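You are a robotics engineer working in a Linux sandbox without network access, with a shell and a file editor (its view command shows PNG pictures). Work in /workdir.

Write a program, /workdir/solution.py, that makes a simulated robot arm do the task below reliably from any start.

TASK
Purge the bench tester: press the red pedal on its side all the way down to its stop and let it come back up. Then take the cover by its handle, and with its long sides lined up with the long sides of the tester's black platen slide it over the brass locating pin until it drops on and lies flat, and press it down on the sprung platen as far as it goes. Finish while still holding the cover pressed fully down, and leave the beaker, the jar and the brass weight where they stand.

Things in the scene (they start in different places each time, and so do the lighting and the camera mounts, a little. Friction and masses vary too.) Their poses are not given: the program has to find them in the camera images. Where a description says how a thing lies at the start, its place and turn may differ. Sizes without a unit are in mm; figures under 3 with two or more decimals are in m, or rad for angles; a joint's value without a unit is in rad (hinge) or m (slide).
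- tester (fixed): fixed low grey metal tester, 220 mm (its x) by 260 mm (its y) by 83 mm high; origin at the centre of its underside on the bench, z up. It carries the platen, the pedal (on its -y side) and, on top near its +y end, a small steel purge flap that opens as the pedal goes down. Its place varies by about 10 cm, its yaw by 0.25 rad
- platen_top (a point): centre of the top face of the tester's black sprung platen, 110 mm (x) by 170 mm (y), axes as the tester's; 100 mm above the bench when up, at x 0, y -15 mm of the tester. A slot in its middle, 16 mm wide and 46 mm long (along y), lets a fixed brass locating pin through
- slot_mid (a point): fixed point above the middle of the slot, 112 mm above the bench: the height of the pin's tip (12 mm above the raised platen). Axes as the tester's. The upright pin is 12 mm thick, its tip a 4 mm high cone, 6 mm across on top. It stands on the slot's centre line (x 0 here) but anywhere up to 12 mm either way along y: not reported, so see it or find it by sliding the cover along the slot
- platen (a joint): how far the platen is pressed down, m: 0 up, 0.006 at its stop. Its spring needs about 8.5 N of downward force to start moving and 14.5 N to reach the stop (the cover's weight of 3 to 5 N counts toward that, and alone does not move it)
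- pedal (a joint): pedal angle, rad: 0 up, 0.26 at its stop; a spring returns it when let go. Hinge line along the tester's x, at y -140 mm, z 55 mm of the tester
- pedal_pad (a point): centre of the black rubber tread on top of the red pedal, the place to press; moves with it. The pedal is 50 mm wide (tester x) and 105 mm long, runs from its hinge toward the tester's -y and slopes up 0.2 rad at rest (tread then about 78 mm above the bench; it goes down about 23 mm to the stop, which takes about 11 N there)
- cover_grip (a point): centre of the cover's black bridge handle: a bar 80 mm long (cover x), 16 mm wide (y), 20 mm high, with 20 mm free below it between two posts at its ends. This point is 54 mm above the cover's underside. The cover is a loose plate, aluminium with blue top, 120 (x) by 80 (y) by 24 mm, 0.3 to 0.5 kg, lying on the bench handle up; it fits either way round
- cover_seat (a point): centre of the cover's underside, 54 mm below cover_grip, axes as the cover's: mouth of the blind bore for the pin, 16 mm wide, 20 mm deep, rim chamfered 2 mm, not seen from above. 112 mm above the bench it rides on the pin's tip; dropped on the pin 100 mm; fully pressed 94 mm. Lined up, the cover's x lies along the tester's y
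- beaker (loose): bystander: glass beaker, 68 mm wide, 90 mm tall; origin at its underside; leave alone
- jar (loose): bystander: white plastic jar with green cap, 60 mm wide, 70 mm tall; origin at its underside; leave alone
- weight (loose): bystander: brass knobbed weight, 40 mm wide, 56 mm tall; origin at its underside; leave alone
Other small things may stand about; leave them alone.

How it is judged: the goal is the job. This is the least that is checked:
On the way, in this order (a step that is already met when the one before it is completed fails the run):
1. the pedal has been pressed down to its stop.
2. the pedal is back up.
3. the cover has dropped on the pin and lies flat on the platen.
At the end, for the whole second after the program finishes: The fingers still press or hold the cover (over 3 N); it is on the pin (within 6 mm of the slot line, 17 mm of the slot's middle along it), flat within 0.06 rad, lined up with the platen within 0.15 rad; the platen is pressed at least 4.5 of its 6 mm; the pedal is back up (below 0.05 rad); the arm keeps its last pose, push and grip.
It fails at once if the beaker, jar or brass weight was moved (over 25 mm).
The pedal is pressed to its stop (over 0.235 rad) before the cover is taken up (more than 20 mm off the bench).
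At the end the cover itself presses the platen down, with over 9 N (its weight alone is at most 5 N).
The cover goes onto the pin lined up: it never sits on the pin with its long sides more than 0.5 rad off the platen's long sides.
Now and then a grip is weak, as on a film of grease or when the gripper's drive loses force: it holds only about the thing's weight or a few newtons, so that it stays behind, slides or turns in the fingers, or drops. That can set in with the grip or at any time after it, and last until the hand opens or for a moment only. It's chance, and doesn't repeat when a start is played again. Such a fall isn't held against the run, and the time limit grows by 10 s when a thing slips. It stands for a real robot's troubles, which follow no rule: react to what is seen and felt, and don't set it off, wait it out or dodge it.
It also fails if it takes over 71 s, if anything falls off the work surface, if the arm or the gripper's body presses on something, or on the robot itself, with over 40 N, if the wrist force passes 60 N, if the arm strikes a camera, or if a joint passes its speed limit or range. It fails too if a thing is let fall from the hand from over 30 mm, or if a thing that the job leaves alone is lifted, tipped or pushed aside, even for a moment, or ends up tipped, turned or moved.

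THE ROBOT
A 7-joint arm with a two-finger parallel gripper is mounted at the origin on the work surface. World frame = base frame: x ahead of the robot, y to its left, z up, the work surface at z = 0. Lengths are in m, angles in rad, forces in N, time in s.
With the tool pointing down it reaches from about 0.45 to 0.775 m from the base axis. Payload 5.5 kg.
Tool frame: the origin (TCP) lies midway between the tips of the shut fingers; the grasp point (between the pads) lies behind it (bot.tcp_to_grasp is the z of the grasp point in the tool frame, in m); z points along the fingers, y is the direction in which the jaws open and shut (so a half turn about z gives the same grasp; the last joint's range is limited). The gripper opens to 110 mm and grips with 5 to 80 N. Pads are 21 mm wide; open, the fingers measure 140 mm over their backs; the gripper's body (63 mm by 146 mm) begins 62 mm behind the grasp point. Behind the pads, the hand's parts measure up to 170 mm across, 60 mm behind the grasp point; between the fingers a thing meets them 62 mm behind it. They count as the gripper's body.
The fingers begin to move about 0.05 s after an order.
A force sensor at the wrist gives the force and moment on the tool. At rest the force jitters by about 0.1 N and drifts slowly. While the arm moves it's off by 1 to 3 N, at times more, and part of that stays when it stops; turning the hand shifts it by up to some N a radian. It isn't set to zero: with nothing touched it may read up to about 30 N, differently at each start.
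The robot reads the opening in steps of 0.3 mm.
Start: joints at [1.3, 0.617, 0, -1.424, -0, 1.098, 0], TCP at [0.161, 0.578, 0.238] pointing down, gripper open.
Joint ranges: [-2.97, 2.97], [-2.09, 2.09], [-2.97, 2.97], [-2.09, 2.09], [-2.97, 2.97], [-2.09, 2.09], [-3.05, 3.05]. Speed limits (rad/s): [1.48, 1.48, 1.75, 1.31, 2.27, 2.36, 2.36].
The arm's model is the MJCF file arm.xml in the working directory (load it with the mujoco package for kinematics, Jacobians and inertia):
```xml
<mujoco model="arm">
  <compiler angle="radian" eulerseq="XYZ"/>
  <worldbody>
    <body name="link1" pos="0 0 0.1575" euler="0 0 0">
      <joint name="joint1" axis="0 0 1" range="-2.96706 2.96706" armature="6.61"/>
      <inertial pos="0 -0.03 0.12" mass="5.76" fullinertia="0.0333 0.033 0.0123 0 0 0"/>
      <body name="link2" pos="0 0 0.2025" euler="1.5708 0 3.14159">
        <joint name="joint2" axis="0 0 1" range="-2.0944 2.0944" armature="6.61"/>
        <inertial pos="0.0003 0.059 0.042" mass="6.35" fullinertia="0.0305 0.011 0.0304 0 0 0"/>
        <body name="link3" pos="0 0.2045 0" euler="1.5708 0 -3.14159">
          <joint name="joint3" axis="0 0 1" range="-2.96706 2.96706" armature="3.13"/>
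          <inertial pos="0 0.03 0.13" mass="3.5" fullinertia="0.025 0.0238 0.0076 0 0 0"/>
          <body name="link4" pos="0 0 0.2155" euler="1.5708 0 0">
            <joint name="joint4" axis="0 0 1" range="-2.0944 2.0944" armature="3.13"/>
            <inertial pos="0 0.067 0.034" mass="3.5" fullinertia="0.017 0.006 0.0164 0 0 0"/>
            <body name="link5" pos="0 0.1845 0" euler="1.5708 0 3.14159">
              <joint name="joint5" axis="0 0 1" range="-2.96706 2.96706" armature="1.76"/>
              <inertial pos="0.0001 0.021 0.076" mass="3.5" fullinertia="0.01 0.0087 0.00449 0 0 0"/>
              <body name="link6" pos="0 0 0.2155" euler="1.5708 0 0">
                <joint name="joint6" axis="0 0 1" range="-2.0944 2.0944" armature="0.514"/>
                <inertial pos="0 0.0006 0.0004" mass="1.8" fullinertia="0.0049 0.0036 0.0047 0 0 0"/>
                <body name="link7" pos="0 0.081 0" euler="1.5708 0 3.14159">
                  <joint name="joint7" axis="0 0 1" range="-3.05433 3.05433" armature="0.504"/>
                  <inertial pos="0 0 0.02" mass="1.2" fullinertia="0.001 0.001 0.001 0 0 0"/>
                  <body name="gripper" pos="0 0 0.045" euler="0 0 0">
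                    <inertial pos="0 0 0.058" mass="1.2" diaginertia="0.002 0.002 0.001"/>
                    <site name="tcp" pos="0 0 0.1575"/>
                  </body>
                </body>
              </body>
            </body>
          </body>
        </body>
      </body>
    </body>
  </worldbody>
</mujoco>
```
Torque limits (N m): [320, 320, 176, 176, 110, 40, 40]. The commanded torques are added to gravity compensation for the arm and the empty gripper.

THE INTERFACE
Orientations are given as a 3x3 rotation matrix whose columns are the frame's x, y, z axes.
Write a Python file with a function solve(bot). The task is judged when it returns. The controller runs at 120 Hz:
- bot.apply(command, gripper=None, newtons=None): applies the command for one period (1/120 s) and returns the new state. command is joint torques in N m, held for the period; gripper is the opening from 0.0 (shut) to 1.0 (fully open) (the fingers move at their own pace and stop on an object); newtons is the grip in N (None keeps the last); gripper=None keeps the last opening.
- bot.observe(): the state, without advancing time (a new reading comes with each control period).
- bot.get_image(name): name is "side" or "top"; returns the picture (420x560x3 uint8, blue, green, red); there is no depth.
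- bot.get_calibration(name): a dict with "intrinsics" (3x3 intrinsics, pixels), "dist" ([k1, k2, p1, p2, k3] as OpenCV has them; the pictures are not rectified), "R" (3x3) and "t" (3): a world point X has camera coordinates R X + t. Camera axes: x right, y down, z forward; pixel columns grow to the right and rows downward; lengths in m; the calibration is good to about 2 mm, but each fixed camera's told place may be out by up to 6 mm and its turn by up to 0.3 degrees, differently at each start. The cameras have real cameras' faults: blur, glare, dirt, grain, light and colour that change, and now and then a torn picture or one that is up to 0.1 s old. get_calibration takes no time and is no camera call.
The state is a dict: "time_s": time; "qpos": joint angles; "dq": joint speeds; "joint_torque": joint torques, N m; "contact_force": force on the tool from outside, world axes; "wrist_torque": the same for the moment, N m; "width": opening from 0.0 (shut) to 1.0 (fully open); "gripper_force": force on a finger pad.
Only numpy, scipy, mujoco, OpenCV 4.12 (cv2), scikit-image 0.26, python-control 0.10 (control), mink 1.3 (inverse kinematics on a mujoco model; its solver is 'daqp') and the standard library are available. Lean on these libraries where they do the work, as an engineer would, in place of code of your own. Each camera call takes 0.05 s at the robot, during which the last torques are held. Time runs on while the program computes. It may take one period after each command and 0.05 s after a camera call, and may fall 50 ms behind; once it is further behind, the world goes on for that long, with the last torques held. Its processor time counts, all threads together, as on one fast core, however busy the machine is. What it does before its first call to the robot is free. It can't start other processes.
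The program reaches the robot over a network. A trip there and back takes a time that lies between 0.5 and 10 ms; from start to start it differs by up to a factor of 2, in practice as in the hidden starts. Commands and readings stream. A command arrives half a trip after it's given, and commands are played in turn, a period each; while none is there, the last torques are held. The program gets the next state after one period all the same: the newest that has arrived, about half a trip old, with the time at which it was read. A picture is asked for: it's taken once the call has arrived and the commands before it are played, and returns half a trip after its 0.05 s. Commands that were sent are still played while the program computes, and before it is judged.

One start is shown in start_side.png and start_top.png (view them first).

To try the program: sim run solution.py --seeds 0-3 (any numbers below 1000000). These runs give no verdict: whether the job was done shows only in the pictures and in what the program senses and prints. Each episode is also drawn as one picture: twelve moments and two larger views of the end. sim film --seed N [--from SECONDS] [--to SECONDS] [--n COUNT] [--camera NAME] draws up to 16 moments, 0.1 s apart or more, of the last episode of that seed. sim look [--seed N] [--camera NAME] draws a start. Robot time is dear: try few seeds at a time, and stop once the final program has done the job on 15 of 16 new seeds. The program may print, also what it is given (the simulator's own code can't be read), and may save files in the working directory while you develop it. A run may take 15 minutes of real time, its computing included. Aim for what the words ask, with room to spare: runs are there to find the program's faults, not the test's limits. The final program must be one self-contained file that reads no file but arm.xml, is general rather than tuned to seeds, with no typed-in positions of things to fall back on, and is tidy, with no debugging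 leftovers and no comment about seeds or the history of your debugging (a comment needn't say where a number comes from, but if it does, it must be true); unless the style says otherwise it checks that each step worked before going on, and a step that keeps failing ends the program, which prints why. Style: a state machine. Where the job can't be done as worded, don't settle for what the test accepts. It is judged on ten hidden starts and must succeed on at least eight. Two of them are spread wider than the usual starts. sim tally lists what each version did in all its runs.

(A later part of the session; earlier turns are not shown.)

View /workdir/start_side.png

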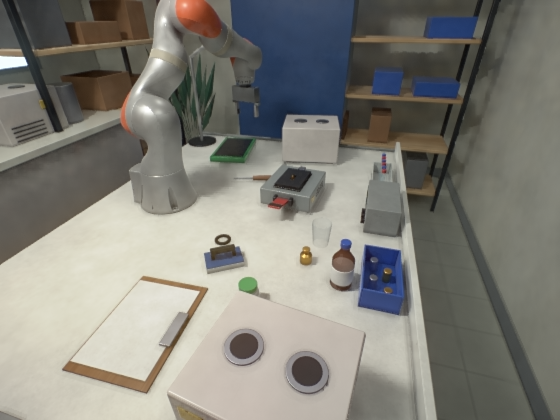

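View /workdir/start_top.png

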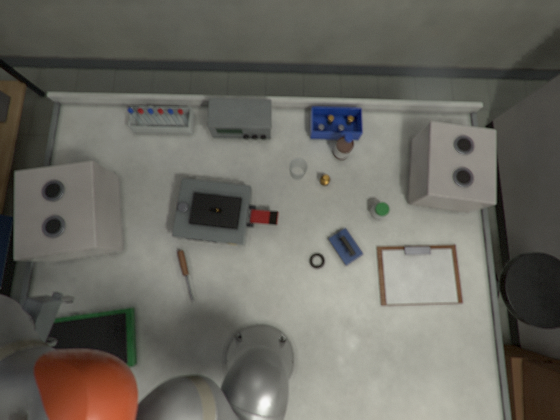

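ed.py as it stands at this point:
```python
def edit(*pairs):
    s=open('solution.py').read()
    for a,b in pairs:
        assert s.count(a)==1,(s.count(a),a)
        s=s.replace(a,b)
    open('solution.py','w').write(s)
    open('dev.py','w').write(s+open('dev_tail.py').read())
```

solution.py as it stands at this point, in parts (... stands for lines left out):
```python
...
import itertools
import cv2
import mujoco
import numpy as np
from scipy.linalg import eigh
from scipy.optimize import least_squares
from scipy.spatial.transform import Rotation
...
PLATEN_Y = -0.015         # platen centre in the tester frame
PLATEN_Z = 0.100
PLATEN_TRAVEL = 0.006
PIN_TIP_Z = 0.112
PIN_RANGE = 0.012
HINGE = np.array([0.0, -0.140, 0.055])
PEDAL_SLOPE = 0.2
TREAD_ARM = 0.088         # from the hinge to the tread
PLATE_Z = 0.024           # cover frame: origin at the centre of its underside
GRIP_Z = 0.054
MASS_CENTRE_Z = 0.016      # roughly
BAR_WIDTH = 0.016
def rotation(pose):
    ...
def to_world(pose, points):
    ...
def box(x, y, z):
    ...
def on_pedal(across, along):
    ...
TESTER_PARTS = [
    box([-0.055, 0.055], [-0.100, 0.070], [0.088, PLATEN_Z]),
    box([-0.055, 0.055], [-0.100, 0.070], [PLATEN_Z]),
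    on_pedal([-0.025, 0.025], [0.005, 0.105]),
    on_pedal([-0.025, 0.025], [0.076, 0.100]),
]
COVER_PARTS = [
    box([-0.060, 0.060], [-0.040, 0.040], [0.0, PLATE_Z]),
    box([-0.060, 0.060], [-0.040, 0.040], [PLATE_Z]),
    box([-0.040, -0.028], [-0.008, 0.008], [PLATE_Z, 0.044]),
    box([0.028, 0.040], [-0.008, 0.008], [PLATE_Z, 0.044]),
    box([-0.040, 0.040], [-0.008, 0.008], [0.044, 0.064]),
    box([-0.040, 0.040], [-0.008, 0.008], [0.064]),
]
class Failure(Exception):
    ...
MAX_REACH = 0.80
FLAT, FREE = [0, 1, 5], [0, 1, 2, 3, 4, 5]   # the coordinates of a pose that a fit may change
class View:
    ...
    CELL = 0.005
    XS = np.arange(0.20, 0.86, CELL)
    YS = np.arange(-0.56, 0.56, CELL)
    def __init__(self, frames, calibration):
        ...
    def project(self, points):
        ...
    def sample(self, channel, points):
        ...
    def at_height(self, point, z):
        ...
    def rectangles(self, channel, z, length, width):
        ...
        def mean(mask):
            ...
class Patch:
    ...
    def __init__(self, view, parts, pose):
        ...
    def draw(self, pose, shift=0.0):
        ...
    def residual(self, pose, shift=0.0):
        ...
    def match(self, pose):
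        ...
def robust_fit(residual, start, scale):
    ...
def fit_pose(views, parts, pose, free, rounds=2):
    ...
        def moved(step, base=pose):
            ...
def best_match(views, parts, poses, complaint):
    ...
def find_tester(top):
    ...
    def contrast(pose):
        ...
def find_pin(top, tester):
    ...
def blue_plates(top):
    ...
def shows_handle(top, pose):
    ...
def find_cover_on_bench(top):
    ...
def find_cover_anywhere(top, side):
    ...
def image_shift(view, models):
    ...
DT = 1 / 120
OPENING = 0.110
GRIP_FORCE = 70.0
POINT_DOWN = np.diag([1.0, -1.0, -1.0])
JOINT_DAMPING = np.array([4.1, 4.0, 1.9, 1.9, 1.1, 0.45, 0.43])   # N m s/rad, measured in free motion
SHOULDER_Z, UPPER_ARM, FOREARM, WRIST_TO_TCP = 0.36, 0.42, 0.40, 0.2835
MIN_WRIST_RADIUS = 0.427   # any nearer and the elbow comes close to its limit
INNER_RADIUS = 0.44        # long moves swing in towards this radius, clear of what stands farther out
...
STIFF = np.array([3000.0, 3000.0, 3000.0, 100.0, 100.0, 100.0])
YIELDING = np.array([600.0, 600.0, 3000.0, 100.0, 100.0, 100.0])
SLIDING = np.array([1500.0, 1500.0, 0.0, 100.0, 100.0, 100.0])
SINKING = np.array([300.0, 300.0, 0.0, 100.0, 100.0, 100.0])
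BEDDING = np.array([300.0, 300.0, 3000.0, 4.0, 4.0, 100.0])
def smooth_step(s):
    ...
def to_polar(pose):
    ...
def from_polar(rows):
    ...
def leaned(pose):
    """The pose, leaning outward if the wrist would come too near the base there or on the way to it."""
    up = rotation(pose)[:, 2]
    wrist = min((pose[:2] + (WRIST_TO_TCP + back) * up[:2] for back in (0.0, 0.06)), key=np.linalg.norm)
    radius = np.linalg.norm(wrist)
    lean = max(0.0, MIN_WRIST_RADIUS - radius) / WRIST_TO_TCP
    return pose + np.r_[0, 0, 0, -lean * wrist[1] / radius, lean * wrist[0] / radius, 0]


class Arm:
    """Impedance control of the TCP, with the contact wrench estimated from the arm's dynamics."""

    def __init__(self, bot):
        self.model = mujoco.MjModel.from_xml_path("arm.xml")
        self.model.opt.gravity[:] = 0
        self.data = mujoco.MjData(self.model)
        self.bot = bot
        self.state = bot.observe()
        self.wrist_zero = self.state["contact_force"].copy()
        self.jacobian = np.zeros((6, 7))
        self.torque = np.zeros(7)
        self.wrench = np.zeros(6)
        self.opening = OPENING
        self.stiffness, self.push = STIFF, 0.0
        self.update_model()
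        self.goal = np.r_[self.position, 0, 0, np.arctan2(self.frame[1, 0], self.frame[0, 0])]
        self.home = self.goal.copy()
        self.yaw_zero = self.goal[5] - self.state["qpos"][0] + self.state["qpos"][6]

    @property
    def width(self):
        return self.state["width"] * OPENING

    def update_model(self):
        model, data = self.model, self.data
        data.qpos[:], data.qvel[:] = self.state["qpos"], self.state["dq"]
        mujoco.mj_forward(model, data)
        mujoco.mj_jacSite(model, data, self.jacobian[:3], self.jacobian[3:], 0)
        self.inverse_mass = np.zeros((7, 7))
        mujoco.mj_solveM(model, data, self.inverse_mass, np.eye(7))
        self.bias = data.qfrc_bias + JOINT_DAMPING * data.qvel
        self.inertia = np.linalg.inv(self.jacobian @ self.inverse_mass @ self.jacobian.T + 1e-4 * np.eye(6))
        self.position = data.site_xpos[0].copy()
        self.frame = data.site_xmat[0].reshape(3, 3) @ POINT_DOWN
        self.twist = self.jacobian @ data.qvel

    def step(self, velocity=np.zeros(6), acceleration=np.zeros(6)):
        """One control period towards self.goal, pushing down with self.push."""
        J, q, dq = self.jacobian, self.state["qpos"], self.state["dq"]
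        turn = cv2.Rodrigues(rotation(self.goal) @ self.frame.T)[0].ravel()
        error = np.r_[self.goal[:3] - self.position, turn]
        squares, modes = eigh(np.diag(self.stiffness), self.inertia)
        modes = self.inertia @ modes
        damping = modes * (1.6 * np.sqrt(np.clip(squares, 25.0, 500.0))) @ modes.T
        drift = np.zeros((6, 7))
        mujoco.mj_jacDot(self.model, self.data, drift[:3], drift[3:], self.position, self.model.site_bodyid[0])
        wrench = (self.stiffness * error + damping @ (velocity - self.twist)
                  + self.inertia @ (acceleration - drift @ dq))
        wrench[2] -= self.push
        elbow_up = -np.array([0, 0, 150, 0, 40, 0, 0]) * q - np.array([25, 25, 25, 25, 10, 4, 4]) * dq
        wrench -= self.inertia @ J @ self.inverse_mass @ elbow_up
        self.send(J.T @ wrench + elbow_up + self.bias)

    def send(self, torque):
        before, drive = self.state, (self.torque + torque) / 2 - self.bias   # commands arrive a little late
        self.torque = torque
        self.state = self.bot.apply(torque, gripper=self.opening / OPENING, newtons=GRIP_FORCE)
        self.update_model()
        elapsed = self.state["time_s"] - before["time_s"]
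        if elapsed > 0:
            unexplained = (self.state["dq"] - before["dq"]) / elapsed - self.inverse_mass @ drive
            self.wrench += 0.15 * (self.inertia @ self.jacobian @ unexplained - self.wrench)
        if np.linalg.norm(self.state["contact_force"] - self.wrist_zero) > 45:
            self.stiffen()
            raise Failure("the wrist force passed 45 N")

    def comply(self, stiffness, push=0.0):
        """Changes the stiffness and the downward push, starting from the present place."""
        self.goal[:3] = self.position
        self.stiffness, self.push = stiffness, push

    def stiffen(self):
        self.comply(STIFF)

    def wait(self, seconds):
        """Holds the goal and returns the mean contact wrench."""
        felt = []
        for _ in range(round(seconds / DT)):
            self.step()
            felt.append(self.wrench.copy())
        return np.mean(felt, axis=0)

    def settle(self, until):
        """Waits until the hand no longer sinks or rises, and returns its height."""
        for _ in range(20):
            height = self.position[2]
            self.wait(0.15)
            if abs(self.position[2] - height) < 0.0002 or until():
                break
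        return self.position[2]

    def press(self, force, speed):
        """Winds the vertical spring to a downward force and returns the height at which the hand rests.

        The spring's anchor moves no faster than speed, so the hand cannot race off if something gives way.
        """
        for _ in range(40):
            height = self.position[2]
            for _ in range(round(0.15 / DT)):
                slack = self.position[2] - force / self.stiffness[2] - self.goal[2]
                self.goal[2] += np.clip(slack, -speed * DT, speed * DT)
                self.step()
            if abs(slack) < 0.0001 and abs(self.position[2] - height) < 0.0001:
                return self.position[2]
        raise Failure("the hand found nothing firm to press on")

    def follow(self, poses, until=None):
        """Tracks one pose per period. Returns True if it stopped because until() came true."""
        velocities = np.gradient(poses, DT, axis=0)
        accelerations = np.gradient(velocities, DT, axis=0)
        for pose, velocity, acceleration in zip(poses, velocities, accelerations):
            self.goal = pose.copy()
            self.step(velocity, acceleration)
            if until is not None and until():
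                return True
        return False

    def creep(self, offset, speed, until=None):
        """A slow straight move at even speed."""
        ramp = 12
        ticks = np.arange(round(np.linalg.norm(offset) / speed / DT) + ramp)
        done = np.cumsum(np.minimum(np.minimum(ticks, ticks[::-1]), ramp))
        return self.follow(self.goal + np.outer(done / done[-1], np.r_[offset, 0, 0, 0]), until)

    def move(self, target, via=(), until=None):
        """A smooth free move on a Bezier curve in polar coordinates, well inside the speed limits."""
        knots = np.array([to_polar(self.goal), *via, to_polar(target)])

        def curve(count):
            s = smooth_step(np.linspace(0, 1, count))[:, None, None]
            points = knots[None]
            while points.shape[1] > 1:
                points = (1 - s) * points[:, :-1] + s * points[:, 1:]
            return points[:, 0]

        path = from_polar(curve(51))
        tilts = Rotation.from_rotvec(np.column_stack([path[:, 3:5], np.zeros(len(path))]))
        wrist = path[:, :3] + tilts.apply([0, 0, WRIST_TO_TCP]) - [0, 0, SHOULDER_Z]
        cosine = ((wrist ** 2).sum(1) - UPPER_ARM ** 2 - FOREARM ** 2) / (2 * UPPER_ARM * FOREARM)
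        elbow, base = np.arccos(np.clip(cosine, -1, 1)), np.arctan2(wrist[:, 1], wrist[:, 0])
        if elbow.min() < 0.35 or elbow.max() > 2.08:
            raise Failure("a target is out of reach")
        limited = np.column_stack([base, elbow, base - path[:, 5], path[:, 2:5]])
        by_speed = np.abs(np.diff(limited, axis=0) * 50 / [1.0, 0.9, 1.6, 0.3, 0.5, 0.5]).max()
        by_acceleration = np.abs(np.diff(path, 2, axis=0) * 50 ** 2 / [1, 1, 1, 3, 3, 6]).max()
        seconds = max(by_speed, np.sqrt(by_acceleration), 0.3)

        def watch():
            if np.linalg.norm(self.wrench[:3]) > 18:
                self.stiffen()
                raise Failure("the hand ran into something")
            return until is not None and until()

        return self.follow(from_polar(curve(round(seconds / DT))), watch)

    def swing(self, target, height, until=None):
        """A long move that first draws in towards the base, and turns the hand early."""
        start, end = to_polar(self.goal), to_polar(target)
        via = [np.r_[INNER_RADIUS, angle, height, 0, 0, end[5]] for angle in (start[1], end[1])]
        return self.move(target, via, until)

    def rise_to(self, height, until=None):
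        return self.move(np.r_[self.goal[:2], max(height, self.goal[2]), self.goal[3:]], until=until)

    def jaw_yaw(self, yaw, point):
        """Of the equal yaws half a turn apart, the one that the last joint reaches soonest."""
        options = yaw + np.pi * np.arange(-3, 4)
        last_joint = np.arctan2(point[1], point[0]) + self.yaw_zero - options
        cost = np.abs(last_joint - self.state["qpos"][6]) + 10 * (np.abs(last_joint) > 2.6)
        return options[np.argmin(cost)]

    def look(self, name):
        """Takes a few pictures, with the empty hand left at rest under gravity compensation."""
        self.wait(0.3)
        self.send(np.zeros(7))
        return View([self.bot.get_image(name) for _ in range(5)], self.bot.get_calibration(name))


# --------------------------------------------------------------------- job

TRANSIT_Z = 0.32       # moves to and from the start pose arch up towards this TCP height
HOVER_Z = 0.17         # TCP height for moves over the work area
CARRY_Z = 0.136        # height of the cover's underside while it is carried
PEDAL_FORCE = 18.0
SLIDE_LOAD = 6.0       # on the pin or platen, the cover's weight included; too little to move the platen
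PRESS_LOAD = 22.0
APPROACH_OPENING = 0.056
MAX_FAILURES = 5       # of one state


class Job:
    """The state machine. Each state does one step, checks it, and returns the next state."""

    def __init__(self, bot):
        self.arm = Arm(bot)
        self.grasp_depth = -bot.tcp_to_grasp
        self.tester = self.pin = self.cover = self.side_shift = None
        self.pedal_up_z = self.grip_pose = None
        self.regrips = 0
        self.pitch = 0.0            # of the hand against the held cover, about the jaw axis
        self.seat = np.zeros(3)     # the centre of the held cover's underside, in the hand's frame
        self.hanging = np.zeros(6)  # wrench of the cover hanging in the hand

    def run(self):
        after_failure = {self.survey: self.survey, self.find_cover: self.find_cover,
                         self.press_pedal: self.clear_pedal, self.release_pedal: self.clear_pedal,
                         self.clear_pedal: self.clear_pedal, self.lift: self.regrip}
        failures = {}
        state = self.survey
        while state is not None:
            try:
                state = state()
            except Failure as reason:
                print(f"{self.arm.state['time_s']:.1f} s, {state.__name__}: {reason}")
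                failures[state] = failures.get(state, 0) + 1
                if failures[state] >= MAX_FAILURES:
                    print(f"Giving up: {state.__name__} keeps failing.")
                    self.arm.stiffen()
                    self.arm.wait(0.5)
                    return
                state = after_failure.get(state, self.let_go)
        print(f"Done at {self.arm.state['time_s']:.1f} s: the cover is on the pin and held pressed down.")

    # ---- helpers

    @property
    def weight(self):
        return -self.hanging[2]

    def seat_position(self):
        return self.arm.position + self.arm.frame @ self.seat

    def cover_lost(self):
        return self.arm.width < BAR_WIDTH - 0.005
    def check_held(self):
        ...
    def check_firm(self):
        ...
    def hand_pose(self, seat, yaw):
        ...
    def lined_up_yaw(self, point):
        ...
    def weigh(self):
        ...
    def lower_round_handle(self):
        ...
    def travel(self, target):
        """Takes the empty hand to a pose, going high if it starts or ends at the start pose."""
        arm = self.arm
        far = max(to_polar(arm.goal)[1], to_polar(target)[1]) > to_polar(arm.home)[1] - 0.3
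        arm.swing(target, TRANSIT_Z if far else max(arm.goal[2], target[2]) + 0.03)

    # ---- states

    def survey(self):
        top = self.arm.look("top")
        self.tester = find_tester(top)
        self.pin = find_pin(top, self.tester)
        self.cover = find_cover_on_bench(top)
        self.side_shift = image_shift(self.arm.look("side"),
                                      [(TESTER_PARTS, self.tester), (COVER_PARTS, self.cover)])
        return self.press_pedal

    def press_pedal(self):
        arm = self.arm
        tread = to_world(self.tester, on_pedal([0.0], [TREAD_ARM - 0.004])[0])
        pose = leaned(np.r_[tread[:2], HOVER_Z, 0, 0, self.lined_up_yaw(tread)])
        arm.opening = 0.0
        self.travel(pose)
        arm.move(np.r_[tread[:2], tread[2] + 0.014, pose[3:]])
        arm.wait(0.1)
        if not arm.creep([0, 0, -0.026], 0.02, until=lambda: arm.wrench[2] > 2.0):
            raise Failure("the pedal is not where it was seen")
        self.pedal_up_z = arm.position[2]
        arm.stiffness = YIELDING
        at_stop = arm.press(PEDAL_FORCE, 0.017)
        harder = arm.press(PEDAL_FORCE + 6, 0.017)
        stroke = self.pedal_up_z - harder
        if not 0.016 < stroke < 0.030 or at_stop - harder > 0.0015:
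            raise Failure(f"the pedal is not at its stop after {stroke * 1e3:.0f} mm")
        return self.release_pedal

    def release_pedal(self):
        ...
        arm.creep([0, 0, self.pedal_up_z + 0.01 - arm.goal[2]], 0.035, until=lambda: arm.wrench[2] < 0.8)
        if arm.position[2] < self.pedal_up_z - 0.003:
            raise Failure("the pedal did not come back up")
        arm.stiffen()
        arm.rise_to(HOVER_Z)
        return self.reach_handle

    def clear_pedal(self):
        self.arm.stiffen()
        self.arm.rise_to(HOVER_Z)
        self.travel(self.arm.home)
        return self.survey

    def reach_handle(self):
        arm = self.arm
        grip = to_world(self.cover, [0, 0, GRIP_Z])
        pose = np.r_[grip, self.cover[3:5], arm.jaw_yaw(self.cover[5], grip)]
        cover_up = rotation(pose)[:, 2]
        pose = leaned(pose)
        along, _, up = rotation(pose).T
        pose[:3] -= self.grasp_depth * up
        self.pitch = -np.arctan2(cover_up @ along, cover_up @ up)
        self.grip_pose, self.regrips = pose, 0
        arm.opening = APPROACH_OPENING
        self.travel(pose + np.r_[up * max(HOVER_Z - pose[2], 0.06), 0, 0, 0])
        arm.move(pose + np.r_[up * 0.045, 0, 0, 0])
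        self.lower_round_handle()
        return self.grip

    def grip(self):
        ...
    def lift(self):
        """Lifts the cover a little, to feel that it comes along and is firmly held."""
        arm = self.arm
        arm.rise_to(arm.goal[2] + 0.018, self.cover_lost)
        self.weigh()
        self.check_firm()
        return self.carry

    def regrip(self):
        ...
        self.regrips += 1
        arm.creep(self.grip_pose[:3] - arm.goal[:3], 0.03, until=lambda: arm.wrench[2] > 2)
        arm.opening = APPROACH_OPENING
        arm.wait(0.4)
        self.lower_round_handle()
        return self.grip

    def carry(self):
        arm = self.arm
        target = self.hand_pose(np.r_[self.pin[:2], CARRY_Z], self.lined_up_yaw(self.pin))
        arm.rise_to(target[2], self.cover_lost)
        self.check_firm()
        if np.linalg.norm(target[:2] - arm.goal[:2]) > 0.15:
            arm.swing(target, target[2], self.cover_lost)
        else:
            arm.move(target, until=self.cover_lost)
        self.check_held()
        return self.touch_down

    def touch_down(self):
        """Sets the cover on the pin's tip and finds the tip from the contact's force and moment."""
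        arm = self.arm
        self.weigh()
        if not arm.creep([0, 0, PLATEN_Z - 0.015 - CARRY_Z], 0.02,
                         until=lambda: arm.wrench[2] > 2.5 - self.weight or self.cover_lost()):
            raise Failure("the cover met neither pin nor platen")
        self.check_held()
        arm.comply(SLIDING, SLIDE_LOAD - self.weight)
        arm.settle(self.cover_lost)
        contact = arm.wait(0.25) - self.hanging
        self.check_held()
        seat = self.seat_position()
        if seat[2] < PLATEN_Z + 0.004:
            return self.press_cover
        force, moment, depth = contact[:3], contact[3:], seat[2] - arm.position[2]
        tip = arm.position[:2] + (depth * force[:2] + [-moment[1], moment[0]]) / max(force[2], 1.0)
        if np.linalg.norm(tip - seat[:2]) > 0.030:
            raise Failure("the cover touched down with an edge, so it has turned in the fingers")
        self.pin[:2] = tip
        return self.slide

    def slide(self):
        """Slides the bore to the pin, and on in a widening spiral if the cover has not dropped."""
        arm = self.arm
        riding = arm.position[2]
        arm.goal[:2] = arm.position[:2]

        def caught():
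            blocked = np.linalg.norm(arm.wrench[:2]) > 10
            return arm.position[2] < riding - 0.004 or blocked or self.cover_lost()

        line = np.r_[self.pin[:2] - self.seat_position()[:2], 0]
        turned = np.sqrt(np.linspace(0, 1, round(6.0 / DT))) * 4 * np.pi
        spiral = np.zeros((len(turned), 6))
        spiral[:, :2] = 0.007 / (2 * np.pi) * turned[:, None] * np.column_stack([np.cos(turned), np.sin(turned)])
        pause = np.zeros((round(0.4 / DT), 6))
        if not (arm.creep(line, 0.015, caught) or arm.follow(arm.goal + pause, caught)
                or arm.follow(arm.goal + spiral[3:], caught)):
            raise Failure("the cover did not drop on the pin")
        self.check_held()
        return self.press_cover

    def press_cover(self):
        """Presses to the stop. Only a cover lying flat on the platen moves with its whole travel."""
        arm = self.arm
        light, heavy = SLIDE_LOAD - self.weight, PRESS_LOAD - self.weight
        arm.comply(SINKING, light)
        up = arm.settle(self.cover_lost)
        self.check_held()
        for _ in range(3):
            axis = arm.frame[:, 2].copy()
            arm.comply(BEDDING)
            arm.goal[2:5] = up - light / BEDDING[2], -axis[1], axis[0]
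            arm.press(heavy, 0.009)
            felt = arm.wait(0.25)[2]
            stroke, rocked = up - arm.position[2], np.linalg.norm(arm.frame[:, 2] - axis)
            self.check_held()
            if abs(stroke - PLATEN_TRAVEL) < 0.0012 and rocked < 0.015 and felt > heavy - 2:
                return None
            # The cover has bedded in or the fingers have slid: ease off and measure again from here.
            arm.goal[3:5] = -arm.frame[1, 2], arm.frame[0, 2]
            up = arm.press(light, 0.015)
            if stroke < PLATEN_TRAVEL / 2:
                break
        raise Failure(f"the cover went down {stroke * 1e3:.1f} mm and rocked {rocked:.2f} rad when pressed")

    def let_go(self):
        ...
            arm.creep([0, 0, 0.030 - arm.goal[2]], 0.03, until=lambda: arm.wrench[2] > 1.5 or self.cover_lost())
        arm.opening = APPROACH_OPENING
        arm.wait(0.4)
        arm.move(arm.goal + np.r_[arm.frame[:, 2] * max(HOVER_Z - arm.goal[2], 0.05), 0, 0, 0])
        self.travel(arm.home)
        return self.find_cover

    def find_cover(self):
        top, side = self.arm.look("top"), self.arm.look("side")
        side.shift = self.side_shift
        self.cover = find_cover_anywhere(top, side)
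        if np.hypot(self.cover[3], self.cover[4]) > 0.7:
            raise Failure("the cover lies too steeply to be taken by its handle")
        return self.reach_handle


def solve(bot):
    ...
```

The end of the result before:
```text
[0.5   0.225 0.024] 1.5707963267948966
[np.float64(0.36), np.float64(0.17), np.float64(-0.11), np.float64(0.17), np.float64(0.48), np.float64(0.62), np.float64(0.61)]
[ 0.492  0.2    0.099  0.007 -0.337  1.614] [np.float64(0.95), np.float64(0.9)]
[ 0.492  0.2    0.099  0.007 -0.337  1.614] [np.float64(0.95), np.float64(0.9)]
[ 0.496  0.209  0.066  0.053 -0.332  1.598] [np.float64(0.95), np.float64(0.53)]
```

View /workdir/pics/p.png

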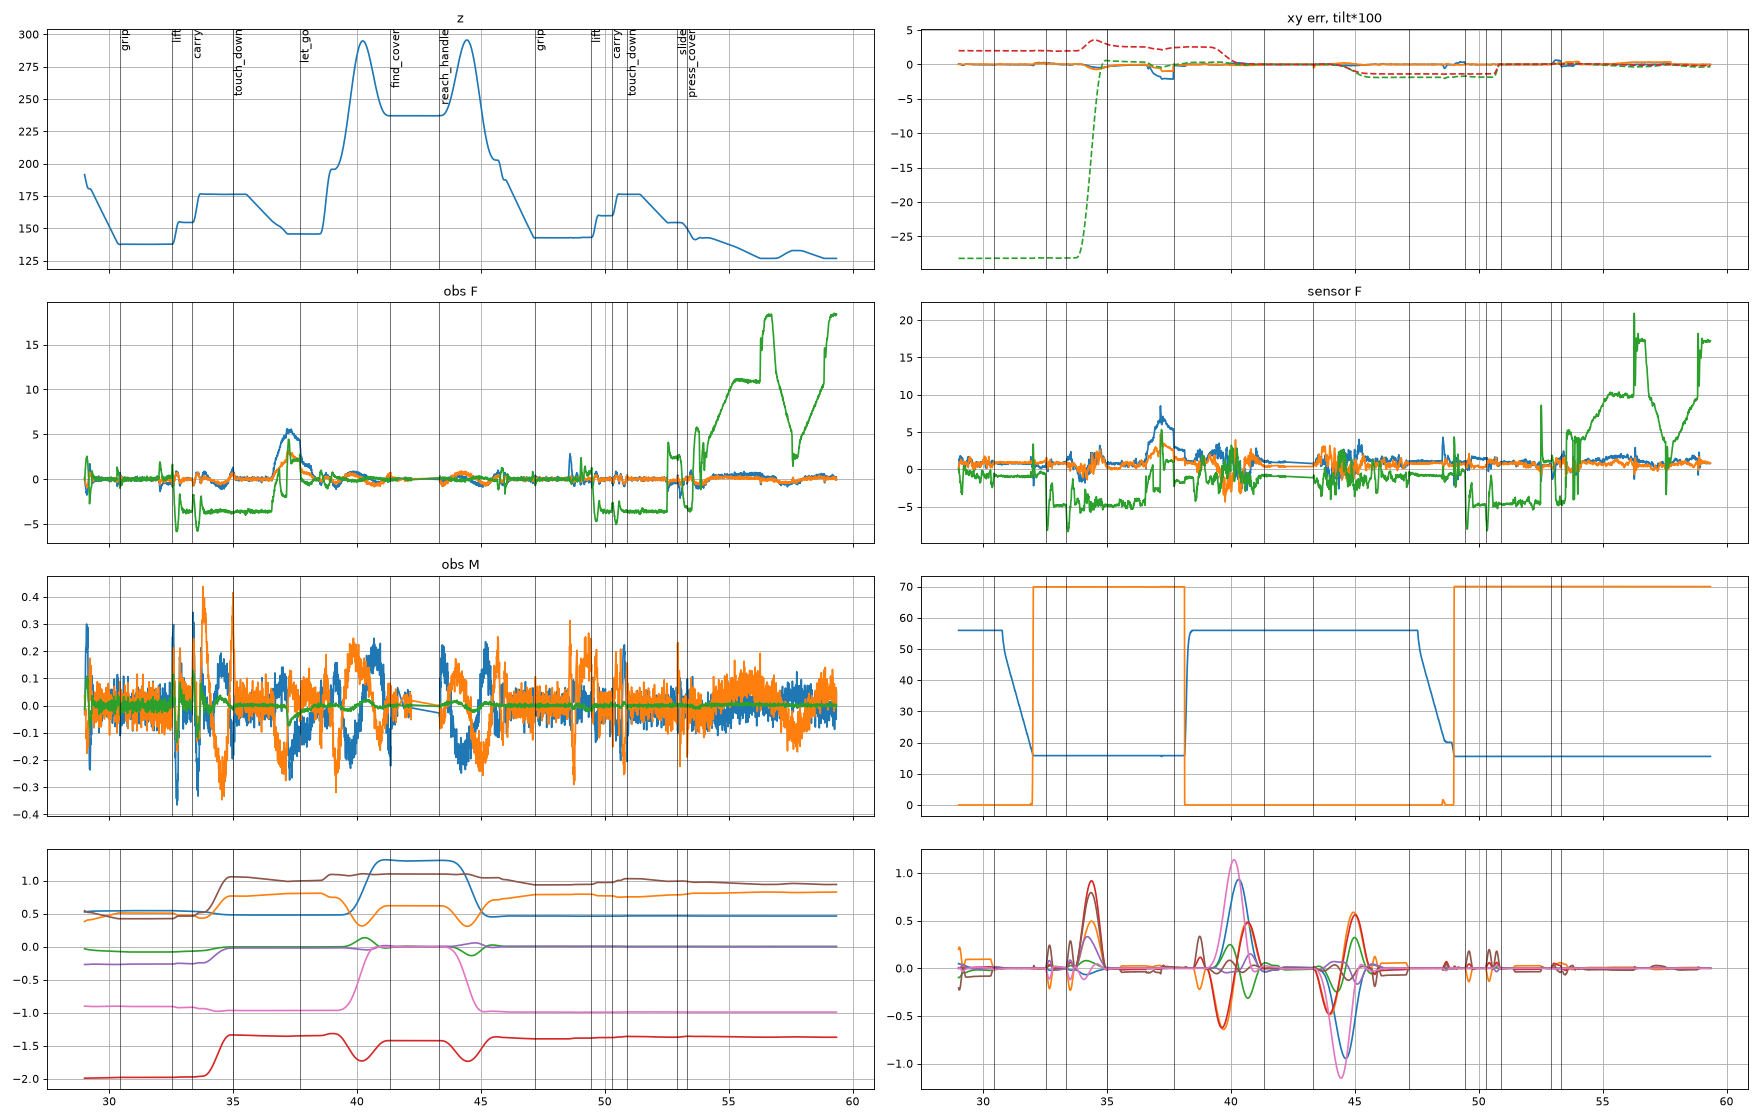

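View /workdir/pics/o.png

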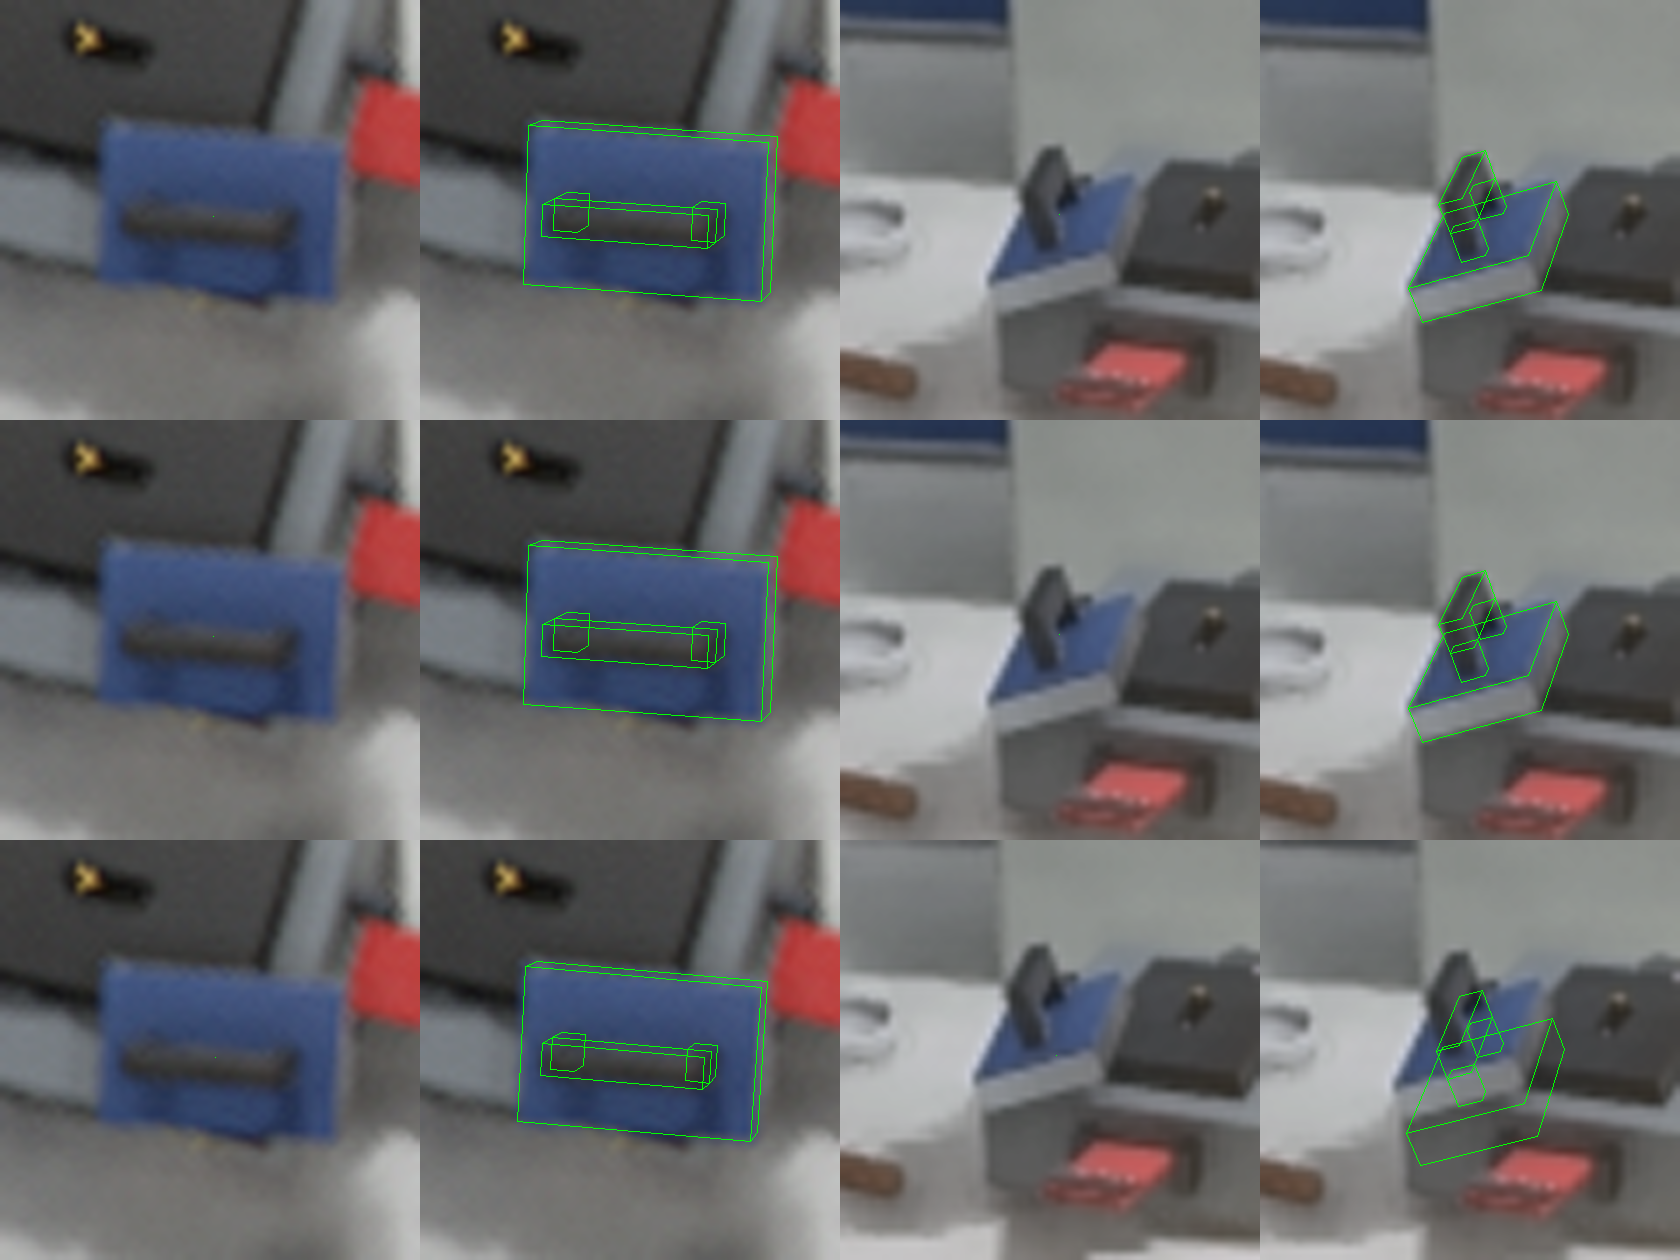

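```bash
cd /workdir; python - <<'E'
from ed import edit
s=open('solution.py').read()
def between(a,b): i=s.index(a); return s[i:s.index(b,i)]
edit(
("        self.weigh()\n        if not arm.creep([0, 0, PLATEN_Z","        self.weigh()\n        arm.stiffness = YIELDING\n        if not arm.creep([0, 0, PLATEN_Z"),
("""        if seat[2] < PLATEN_Z + 0.004:
            return self.press_cover
""",""),
(between("        if np.linalg.norm(tip - seat[:2]) > 0.030:","        self.pin[:2] = tip"),'''        if seat[2] < PLATEN_Z + 0.004 or np.linalg.norm(tip - seat[:2]) > 0.030:
            return self.press_cover   # it already bears on the platen; pressing tells if it is on the pin
'''),
("""        print(f"Done at {self.arm.state['time_s']:.1f} s: the cover is on the pin and held pressed down.")
""",""),
("""                return None
""","""                self.say(f"done: the cover is on the pin, held {stroke * 1e3:.1f} mm down with {felt:.0f} N")
                return None
"""),
("""print(f"{self.arm.state['time_s']:.1f} s, {state.__name__}: {reason}")""","""self.say(f"{state.__name__} failed: {reason}")"""),
("""print(f"Giving up: {state.__name__} keeps failing.")""","""self.say(f"giving up: {state.__name__} keeps failing")"""),
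("    # ---- helpers\n\n","""    # ---- helpers

    def say(self, text):
        print(f"{self.arm.state['time_s']:.1f} s: {text}")

"""),
("""after {stroke * 1e3:.0f} mm")
""","""after {stroke * 1e3:.0f} mm")
        self.say(f"the pedal is at its stop, {stroke * 1e3:.0f} mm down")
"""),
("""        spiral = np.zeros((len(turned), 6))
        spiral[:, :2] = 0.007 / (2 * np.pi) * turned[:, None] * np.column_stack([np.cos(turned), np.sin(turned)])
""","""        spiral = from_polar(np.column_stack([SPIRAL_PITCH * turned / (2 * np.pi), turned,
                                             np.zeros((len(turned), 4))]))
"""),
("APPROACH_OPENING = 0.056\n","APPROACH_OPENING = 0.056\nSPIRAL_PITCH = 0.007\n"),
("""        drift = np.zeros((6, 7))
        mujoco.mj_jacDot(self.model, self.data, drift[:3], drift[3:], self.position, self.model.site_bodyid[0])
""","""        J_dot, hand = np.zeros((6, 7)), self.model.site_bodyid[0]
        mujoco.mj_jacDot(self.model, self.data, J_dot[:3], J_dot[3:], self.position, hand)
"""),
("acceleration - drift @ dq","acceleration - J_dot @ dq"),
("    def send(self, torque):\n",'    def send(self, torque):\n        """Applies a torque; the acceleration that it does not explain is the contact wrench."""\n'),
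("        squares, modes = eigh(","        # Each mode of the sprung arm is damped alike; the slowest ones get a floor.\n        squares, modes = eigh("),
("        elbow_up = -np.array","        # The spare joint keeps the elbow up, without acting on the hand.\n        elbow_up = -np.array"),
("    def survey(self):\n",'    def survey(self):\n        """Finds tester, pin and cover from above, and aligns the side camera with what was found."""\n'),
("    def press_pedal(self):\n",'    def press_pedal(self):\n        """Presses the tread with shut fingers until more force brings no more travel."""\n'),
("    def clear_pedal(self):\n",'    def clear_pedal(self):\n        """Backs off after a failed try at the pedal, to look again."""\n'),
("    def reach_handle(self):\n",'    def reach_handle(self):\n        """Brings the open fingers down on either side of the bar."""\n'),
("    def carry(self):\n",'    def carry(self):\n        """Brings the cover above the pin, level and lined up with the platen."""\n'),
("    def find_cover(self):\n",'    def find_cover(self):\n        """Finds the cover again, wherever it has come to lie."""\n'),
("    def run(self):\n",'    def run(self):\n        """Runs the states. A failure leads to the recovery listed here, or else to let_go."""\n'),
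)
E
sed -n '1,/^# ---.* arm/p' solution.py; python -m pyflakes solution.py 2>&1 | head; awk 'length>112' solution.py; sim run solution.py --seeds 100-107
```

```text
"""Purge the bench tester with its pedal, then seat the cover on the pin and hold it pressed down.

The tester, the pin and the cover are found by fitting their known shapes to the pictures. The arm
runs under Cartesian impedance control, and every contact step is confirmed by force and travel.
"""
import itertools

import cv2
import mujoco
import numpy as np
from scipy.linalg import eigh
from scipy.optimize import least_squares
from scipy.spatial.transform import Rotation

cv2.setNumThreads(1)

# ---------------------------------------------------------------- geometry

PLATEN_Y = -0.015         # platen centre in the tester frame
PLATEN_Z = 0.100
PLATEN_TRAVEL = 0.006
PIN_TIP_Z = 0.112
PIN_RANGE = 0.012
HINGE = np.array([0.0, -0.140, 0.055])
PEDAL_SLOPE = 0.2
TREAD_ARM = 0.088         # from the hinge to the tread
PLATE_Z = 0.024           # cover frame: origin at the centre of its underside
GRIP_Z = 0.054
MASS_CENTRE_Z = 0.016      # roughly
BAR_WIDTH = 0.016


def rotation(pose):
    """A pose is (x, y, z, tilt about world x, tilt about world y, yaw)."""
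    c, s = np.cos(pose[5]), np.sin(pose[5])
    tilt = cv2.Rodrigues(np.array([pose[3], pose[4], 0.0]))[0]
    return tilt @ np.array([[c, -s, 0.0], [s, c, 0.0], [0.0, 0.0, 1.0]])


def to_world(pose, points):
    return np.asarray(points) @ rotation(pose).T + pose[:3]


def box(x, y, z):
    return np.array(list(itertools.product(x, y, z)))


def on_pedal(across, along):
    """Points on the raised pedal's upper face, in the tester frame."""
    slope = Rotation.from_rotvec([-PEDAL_SLOPE, 0, 0])
    return HINGE + slope.apply(box(across, -np.asarray(along), [0.005]))


# Convex parts of even colour, in the order in which they hide each other.
TESTER_PARTS = [
    box([-0.055, 0.055], [-0.100, 0.070], [0.088, PLATEN_Z]),
    box([-0.055, 0.055], [-0.100, 0.070], [PLATEN_Z]),
    on_pedal([-0.025, 0.025], [0.005, 0.105]),
    on_pedal([-0.025, 0.025], [0.076, 0.100]),
]
COVER_PARTS = [
    box([-0.060, 0.060], [-0.040, 0.040], [0.0, PLATE_Z]),
    box([-0.060, 0.060], [-0.040, 0.040], [PLATE_Z]),
    box([-0.040, -0.028], [-0.008, 0.008], [PLATE_Z, 0.044]),
    box([0.028, 0.040], [-0.008, 0.008], [PLATE_Z, 0.044]),
    box([-0.040, 0.040], [-0.008, 0.008], [0.044, 0.064]),
    box([-0.040, 0.040], [-0.008, 0.008], [0.064]),
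]


class Failure(Exception):
    """A step did not work; the message says why."""


# ------------------------------------------------------------------ vision

MAX_REACH = 0.80
FLAT, FREE = [0, 1, 5], [0, 1, 2, 3, 4, 5]   # the coordinates of a pose that a fit may change


class View:
    """A white-balanced picture with its calibration."""

    CELL = 0.005
    XS = np.arange(0.20, 0.86, CELL)
    YS = np.arange(-0.56, 0.56, CELL)

    def __init__(self, frames, calibration):
        self.K, self.dist = calibration["intrinsics"], calibration["dist"]
        self.R, self.t = calibration["R"], calibration["t"]
        self.centre = -self.R.T @ self.t
        self.shift = np.zeros(2)
        image = np.median(frames, axis=0).astype(np.float32)
        bench = box(self.XS[::8], self.YS[::8], [0.0])
        image /= np.median(self.sample(image, bench), axis=0) + 1e-3
        b, g, r = cv2.split(image)
        total = b + g + r + 0.15
        self.image = image
        self.light = np.log(total / 3)
        self.blue = (b - r) / total
        self.red = (r - np.maximum(g, b)) / total
        self.features = cv2.merge([0.25 * self.light, self.blue, (r - g) / total])

    def project(self, points):
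        """Pixels of world points, with OpenCV's lens model."""
        cam = np.asarray(points) @ self.R.T + self.t
        x, y = cam[..., 0] / cam[..., 2], cam[..., 1] / cam[..., 2]
        k1, k2, p1, p2, k3 = self.dist
        r2 = x * x + y * y
        radial = 1 + r2 * (k1 + r2 * (k2 + r2 * k3))
        u = x * radial + 2 * p1 * x * y + p2 * (r2 + 2 * x * x)
        v = y * radial + 2 * p2 * x * y + p1 * (r2 + 2 * y * y)
        return np.stack([u, v], -1) * np.diag(self.K)[:2] + self.K[:2, 2] + self.shift

    def sample(self, channel, points):
        uv = np.atleast_3d(self.project(points).reshape(-1, points.shape[-2], 2)).astype(np.float32)
        values = cv2.remap(channel, uv, None, cv2.INTER_LINEAR, borderMode=cv2.BORDER_REPLICATE)
        return values.reshape(points.shape[:-1] + channel.shape[2:])

    def at_height(self, point, z):
        """The point at height z on the line of sight through a world point."""
        ray = point - self.centre
        return self.centre + ray * (z - self.centre[2]) / ray[2]

    def rectangles(self, channel, z, length, width):
        """Centre and yaw of the few places in reach that stand out most as a level rectangle of this size."""
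        x, y = np.meshgrid(self.XS, self.YS)
        plan = self.sample(channel, np.dstack([x, y, np.full_like(x, z)]))
        half = round((length / 2 + 0.025) / self.CELL)
        dy, dx = np.mgrid[-half:half + 1, -half:half + 1] * self.CELL
        yaws = np.arange(0, np.pi, np.pi / 12)

        def mean(mask):
            return cv2.filter2D(plan, -1, (mask / mask.sum()).astype(np.float32))

        scores = []
        for yaw in yaws:
            u, v = dx * np.cos(yaw) + dy * np.sin(yaw), dy * np.cos(yaw) - dx * np.sin(yaw)
            beyond = np.maximum(np.abs(u) - length / 2, np.abs(v) - width / 2)
            border = (beyond > 0.003) & (beyond < 0.015)
            around = np.max([mean(border & side) for side in (u > 0, u < 0, v > 0, v < 0)], axis=0)
            scores.append(mean(beyond < 0) - around)
        best, found = np.max(scores, axis=0) * (np.hypot(x, y) < MAX_REACH), []
        least = 0.25 * best.max()
        while len(found) < 3 and best.max() > max(least, 0.005):
            cell = np.unravel_index(np.argmax(best), best.shape)
            found.append((np.array([x[cell], y[cell], z]), yaws[np.argmax([score[cell] for score in scores])]))
            best[np.hypot(x - x[cell], y - y[cell]) < 0.7 * length] = 0
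        return found


class Patch:
    """The pixels round a model, for comparing a drawing of the model with the picture."""

    def __init__(self, view, parts, pose):
        self.view, self.parts = view, parts
        corners = view.project(to_world(pose, np.vstack(parts)))
        size = np.array(view.light.shape[::-1])
        low = np.clip(corners.min(0).astype(int) - 9, 0, size - 2)
        high = np.clip(corners.max(0).astype(int) + 10, low + 2, size)
        seen = view.features[low[1]:high[1], low[0]:high[0]]
        self.pixels = np.mgrid[low[1]:high[1], low[0]:high[0]][::-1].reshape(2, -1).astype(float)
        inside = (self.draw(pose)[1] < 0.5).reshape(seen.shape[:2]).astype(np.uint8)
        distance = cv2.distanceTransform(1 - inside, cv2.DIST_L2, 3)
        outside = cv2.merge([(distance > 2).astype(np.float32)] * 3)
        around = (cv2.GaussianBlur(seen * outside, (0, 0), 2.0)
                  + 1e-3 * np.median(seen[distance > 2], axis=0))
        around /= cv2.GaussianBlur(outside, (0, 0), 2.0) + 1e-3
        keep = distance.ravel() < 4
        self.pixels = self.pixels[:, keep]
        self.seen, self.around = seen.reshape(-1, 3)[keep], around.reshape(-1, 3)[keep]

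    def draw(self, pose, shift=0.0):
        """How much of each pixel each part fills, and how much is left for the background."""
        layers, clear = [], np.ones(self.pixels.shape[1])
        corners = self.view.project(to_world(pose, np.vstack(self.parts))) + shift
        ends = np.cumsum([len(part) for part in self.parts])[:-1]
        for points in reversed(np.split(corners, ends)):
            hull = points[cv2.convexHull(points.astype(np.float32), returnPoints=False).ravel()]
            edges = np.roll(hull, -1, axis=0) - hull
            normals = edges[:, ::-1] * [1, -1] / (np.hypot(*edges.T)[:, None] + 1e-9)
            outside = (normals @ self.pixels - (normals * hull).sum(1)[:, None]).max(0)
            fill = 0.5 - 0.5 * np.tanh(outside)
            layers.append(fill * clear)
            clear = clear * (1 - fill)
        return np.array(layers).T, clear

    def residual(self, pose, shift=0.0):
        """Picture minus drawing, each part having the colour that suits it best."""
        layers, clear = self.draw(pose, shift)
        target = self.seen - clear[:, None] * self.around
        colours = np.linalg.solve(layers.T @ layers + 0.1 * np.eye(len(self.parts)), layers.T @ target)
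        return (target - layers @ colours).ravel()

    def match(self, pose):
        """The share of the patch's contrast that the model explains."""
        return 1 - np.sum(self.residual(pose) ** 2) / np.sum((self.seen - self.around) ** 2)


def robust_fit(residual, start, scale):
    return least_squares(lambda x: residual(x * scale), start / scale, loss="soft_l1", f_scale=0.04,
                         max_nfev=8, xtol=1e-4, ftol=1e-3).x * scale


def fit_pose(views, parts, pose, free, rounds=2):
    """Adjusts the free coordinates of a pose until the model matches the pictures."""
    scale = np.array([0.003, 0.003, 0.003, 0.05, 0.05, 0.05])[free]
    for _ in range(rounds):
        patches = [Patch(view, parts, pose) for view in views]

        def moved(step, base=pose):
            result = base.copy()
            result[free] += step
            return result

        step = robust_fit(lambda d: np.concatenate([p.residual(moved(d)) for p in patches]),
                          np.zeros(len(free)), scale)
        pose = moved(step)
    return pose


def best_match(views, parts, poses, complaint):
    scores = [np.mean([Patch(view, parts, pose).match(pose) for view in views]) for pose in poses]
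    if not poses or max(scores) < 0.5:
        raise Failure(complaint)
    return poses[int(np.argmax(scores))]


def find_tester(top):
    """The tester's pose: a red patch of the pedal's size with a dark platen beside it."""
    red_centre = on_pedal([0.0], [0.040])[0]
    platen = box(np.linspace(-0.045, 0.045, 5), np.linspace(-0.090, 0.060, 7), [PLATEN_Z])
    rim = box([-0.075, 0.075], np.linspace(-0.100, 0.070, 9), [0.083])

    def contrast(pose):
        dark, grey = (top.sample(top.light, to_world(pose, points)).mean() for points in (platen, rim))
        return grey - 1.5 * dark

    poses = []
    for centre, _ in top.rectangles(top.red, red_centre[2], 0.072, 0.050):
        turns = [np.array([0, 0, 0, 0, 0, yaw]) for yaw in np.arange(-np.pi, np.pi, 0.04)]
        start = max((np.r_[centre - to_world(turn, red_centre), turn[3:]] for turn in turns), key=contrast)
        pose = fit_pose([top], TESTER_PARTS, start, FLAT, rounds=3)
        if contrast(pose) > 0.3:
            poses.append(pose)
    return best_match([top], TESTER_PARTS, poses, "the tester is not seen")


def find_pin(top, tester):
    """The pin's tip: the brass spot on the slot's centre line, or the slot's middle if none shows."""
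    along = np.linspace(-PIN_RANGE - 0.006, PIN_RANGE + 0.006, 37)
    points = box(np.linspace(-0.004, 0.004, 5), PLATEN_Y + along, [PLATEN_Z + 0.007])
    b, _, r = top.sample(top.image, to_world(tester, points)).reshape(5, -1, 3).mean(0).T
    brass = r - b - np.min(r - b)
    weights = np.maximum(brass - 0.5 * brass.max(), 0)
    y = np.average(along, weights=weights) if brass.max() > 0.03 else 0.0
    return to_world(tester, [0.0, PLATEN_Y + np.clip(y, -PIN_RANGE, PIN_RANGE), PIN_TIP_Z])


def blue_plates(top):
    return top.rectangles(top.blue, PLATE_Z, 0.120, 0.080)


def shows_handle(top, pose):
    """Whether the picture has a black bar across a blue plate at this pose."""
    along = np.linspace(-0.03, 0.03, 7)
    plate, bar = (top.sample(top.blue, to_world(pose, points)).mean()
                  for points in (box(along, [-0.028, 0.028], [PLATE_Z]), box(along, [0.0], [0.064])))
    return plate > 0.02 and bar < 0.8 * plate


def find_cover_on_bench(top):
    poses = [fit_pose([top], COVER_PARTS, np.r_[centre[:2], 0, 0, 0, yaw], FLAT, rounds=3)
             for centre, yaw in blue_plates(top)]
    return best_match([top], COVER_PARTS, [p for p in poses if shows_handle(top, p)], "the cover is not seen")


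def find_cover_anywhere(top, side):
    """The pose of a cover that may lie tilted or on the tester, from both cameras."""
    poses = []
    for centre, yaw in blue_plates(top):
        starts = [np.r_[top.at_height(centre, z + PLATE_Z)[:2], z, 0, 0, yaw]
                  for z in np.arange(0.0, 0.12, 0.018)]
        starts.sort(key=lambda pose: -Patch(side, COVER_PARTS, pose).match(pose))
        poses += [fit_pose([top, side], COVER_PARTS, start, FREE, rounds=3) for start in starts[:3]]
    poses = [pose for pose in poses if shows_handle(top, pose)]
    pose = best_match([top, side], COVER_PARTS, poses, "the cover is not seen with its handle up")
    if pose[2] < 0.012 and np.hypot(pose[3], pose[4]) < 0.08:
        pose = fit_pose([top], COVER_PARTS, pose * [1, 1, 0, 0, 0, 1], FLAT)
    return pose


def image_shift(view, models):
    """The pixel shift that makes a view agree with (parts, pose) pairs found by the other camera."""
    shift = np.zeros(2)
    for _ in range(2):
        view.shift = shift
        patches = [(Patch(view, parts, pose), pose) for parts, pose in models]
        shift = shift + robust_fit(lambda d: np.concatenate([p.residual(pose, d) for p, pose in patches]),
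                                   np.zeros(2), 1.0)
    return shift


# --------------------------------------------------------------------- arm
seed 100: ran (45.99 s, 2.55 s of it while the program computed)
  peaks (forces smoothed over 0.04 s; joint_speed as a share of its limit): {'wrist_N': 25.65, 'joint_speed': 0.69}
  printed:
    9.2 s: the pedal is at its stop, 25 mm down
    17.7 s: carry failed: the cover slipped out of the fingers
    44.7 s: done: the cover is on the pin, held 6.1 mm down with 17 N
seed 101: ran (27.48 s, 0.72 s of it while the program computed)
  peaks (forces smoothed over 0.04 s; joint_speed as a share of its limit): {'wrist_N': 26.39, 'joint_speed': 0.69}
  printed:
    9.7 s: the pedal is at its stop, 23 mm down
    26.2 s: done: the cover is on the pin, held 6.0 mm down with 18 N
seed 102: ran (25.93 s, 0.87 s of it while the program computed)
  peaks (forces smoothed over 0.04 s; joint_speed as a share of its limit): {'wrist_N': 26.1, 'joint_speed': 0.71}
  printed:
    9.1 s: the pedal is at its stop, 22 mm down
    24.6 s: done: the cover is on the pin, held 6.1 mm down with 18 N
seed 103: ran (27.44 s, 1.23 s of it while the program computed)
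  peaks (forces smoothed over 0.04 s; joint_speed as a share of its limit): {'wrist_N': 25.77, 'joint_speed': 0.72}
  printed:
    10.4 s: the pedal is at its stop, 21 mm down
    26.1 s: done: the cover is on the pin, held 6.1 mm down with 18 N
seed 104: ran (26.97 s, 1.21 s of it while the program computed)
  peaks (forces smoothed over 0.04 s; joint_speed as a share of its limit): {'wrist_N': 26.8, 'joint_speed': 0.69}
  printed:
    9.3 s: the pedal is at its stop, 23 mm down
    25.7 s: done: the cover is on the pin, held 6.0 mm down with 18 N
seed 105: ran (29.35 s, 1.42 s of it while the program computed)
  peaks (forces smoothed over 0.04 s; joint_speed as a share of its limit): {'wrist_N': 26.38, 'joint_speed': 0.69}
  printed:
    10.4 s: the pedal is at its stop, 22 mm down
    28.1 s: done: the cover is on the pin, held 6.1 mm down with 18 N
seed 106: ran (28.64 s, 1.23 s of it while the program computed)
  peaks (forces smoothed over 0.04 s; joint_speed as a share of its limit): {'wrist_N': 26.38, 'joint_speed': 0.69}
  printed:
    10.1 s: the pedal is at its stop, 24 mm down
    27.3 s: done: the cover is on the pin, held 6.1 mm down with 18 N
seed 107: ran (28.65 s, 1.19 s of it while the program computed)
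  peaks (forces smoothed over 0.04 s; joint_speed as a share of its limit): {'wrist_N': 25.96, 'joint_speed': 0.7}
  printed:
    10.0 s: the pedal is at its stop, 25 mm down
    27.4 s: done: the cover is on the pin, held 5.1 mm down with 17 N
seed 100 drawn, picture: /workdir/pics/film_47_100.png
seed 101 drawn, picture: /workdir/pics/film_47_101.png
seed 102 drawn, picture: /workdir/pics/film_47_102.png
seed 103 drawn, picture: /workdir/pics/film_47_103.png
seed 104 drawn, picture: /workdir/pics/film_47_104.png
seed 105 drawn, picture: /workdir/pics/film_47_105.png
seed 106 drawn, picture: /workdir/pics/film_47_106.png
seed 107 drawn, picture: /workdir/pics/film_47_107.png
8 run
```

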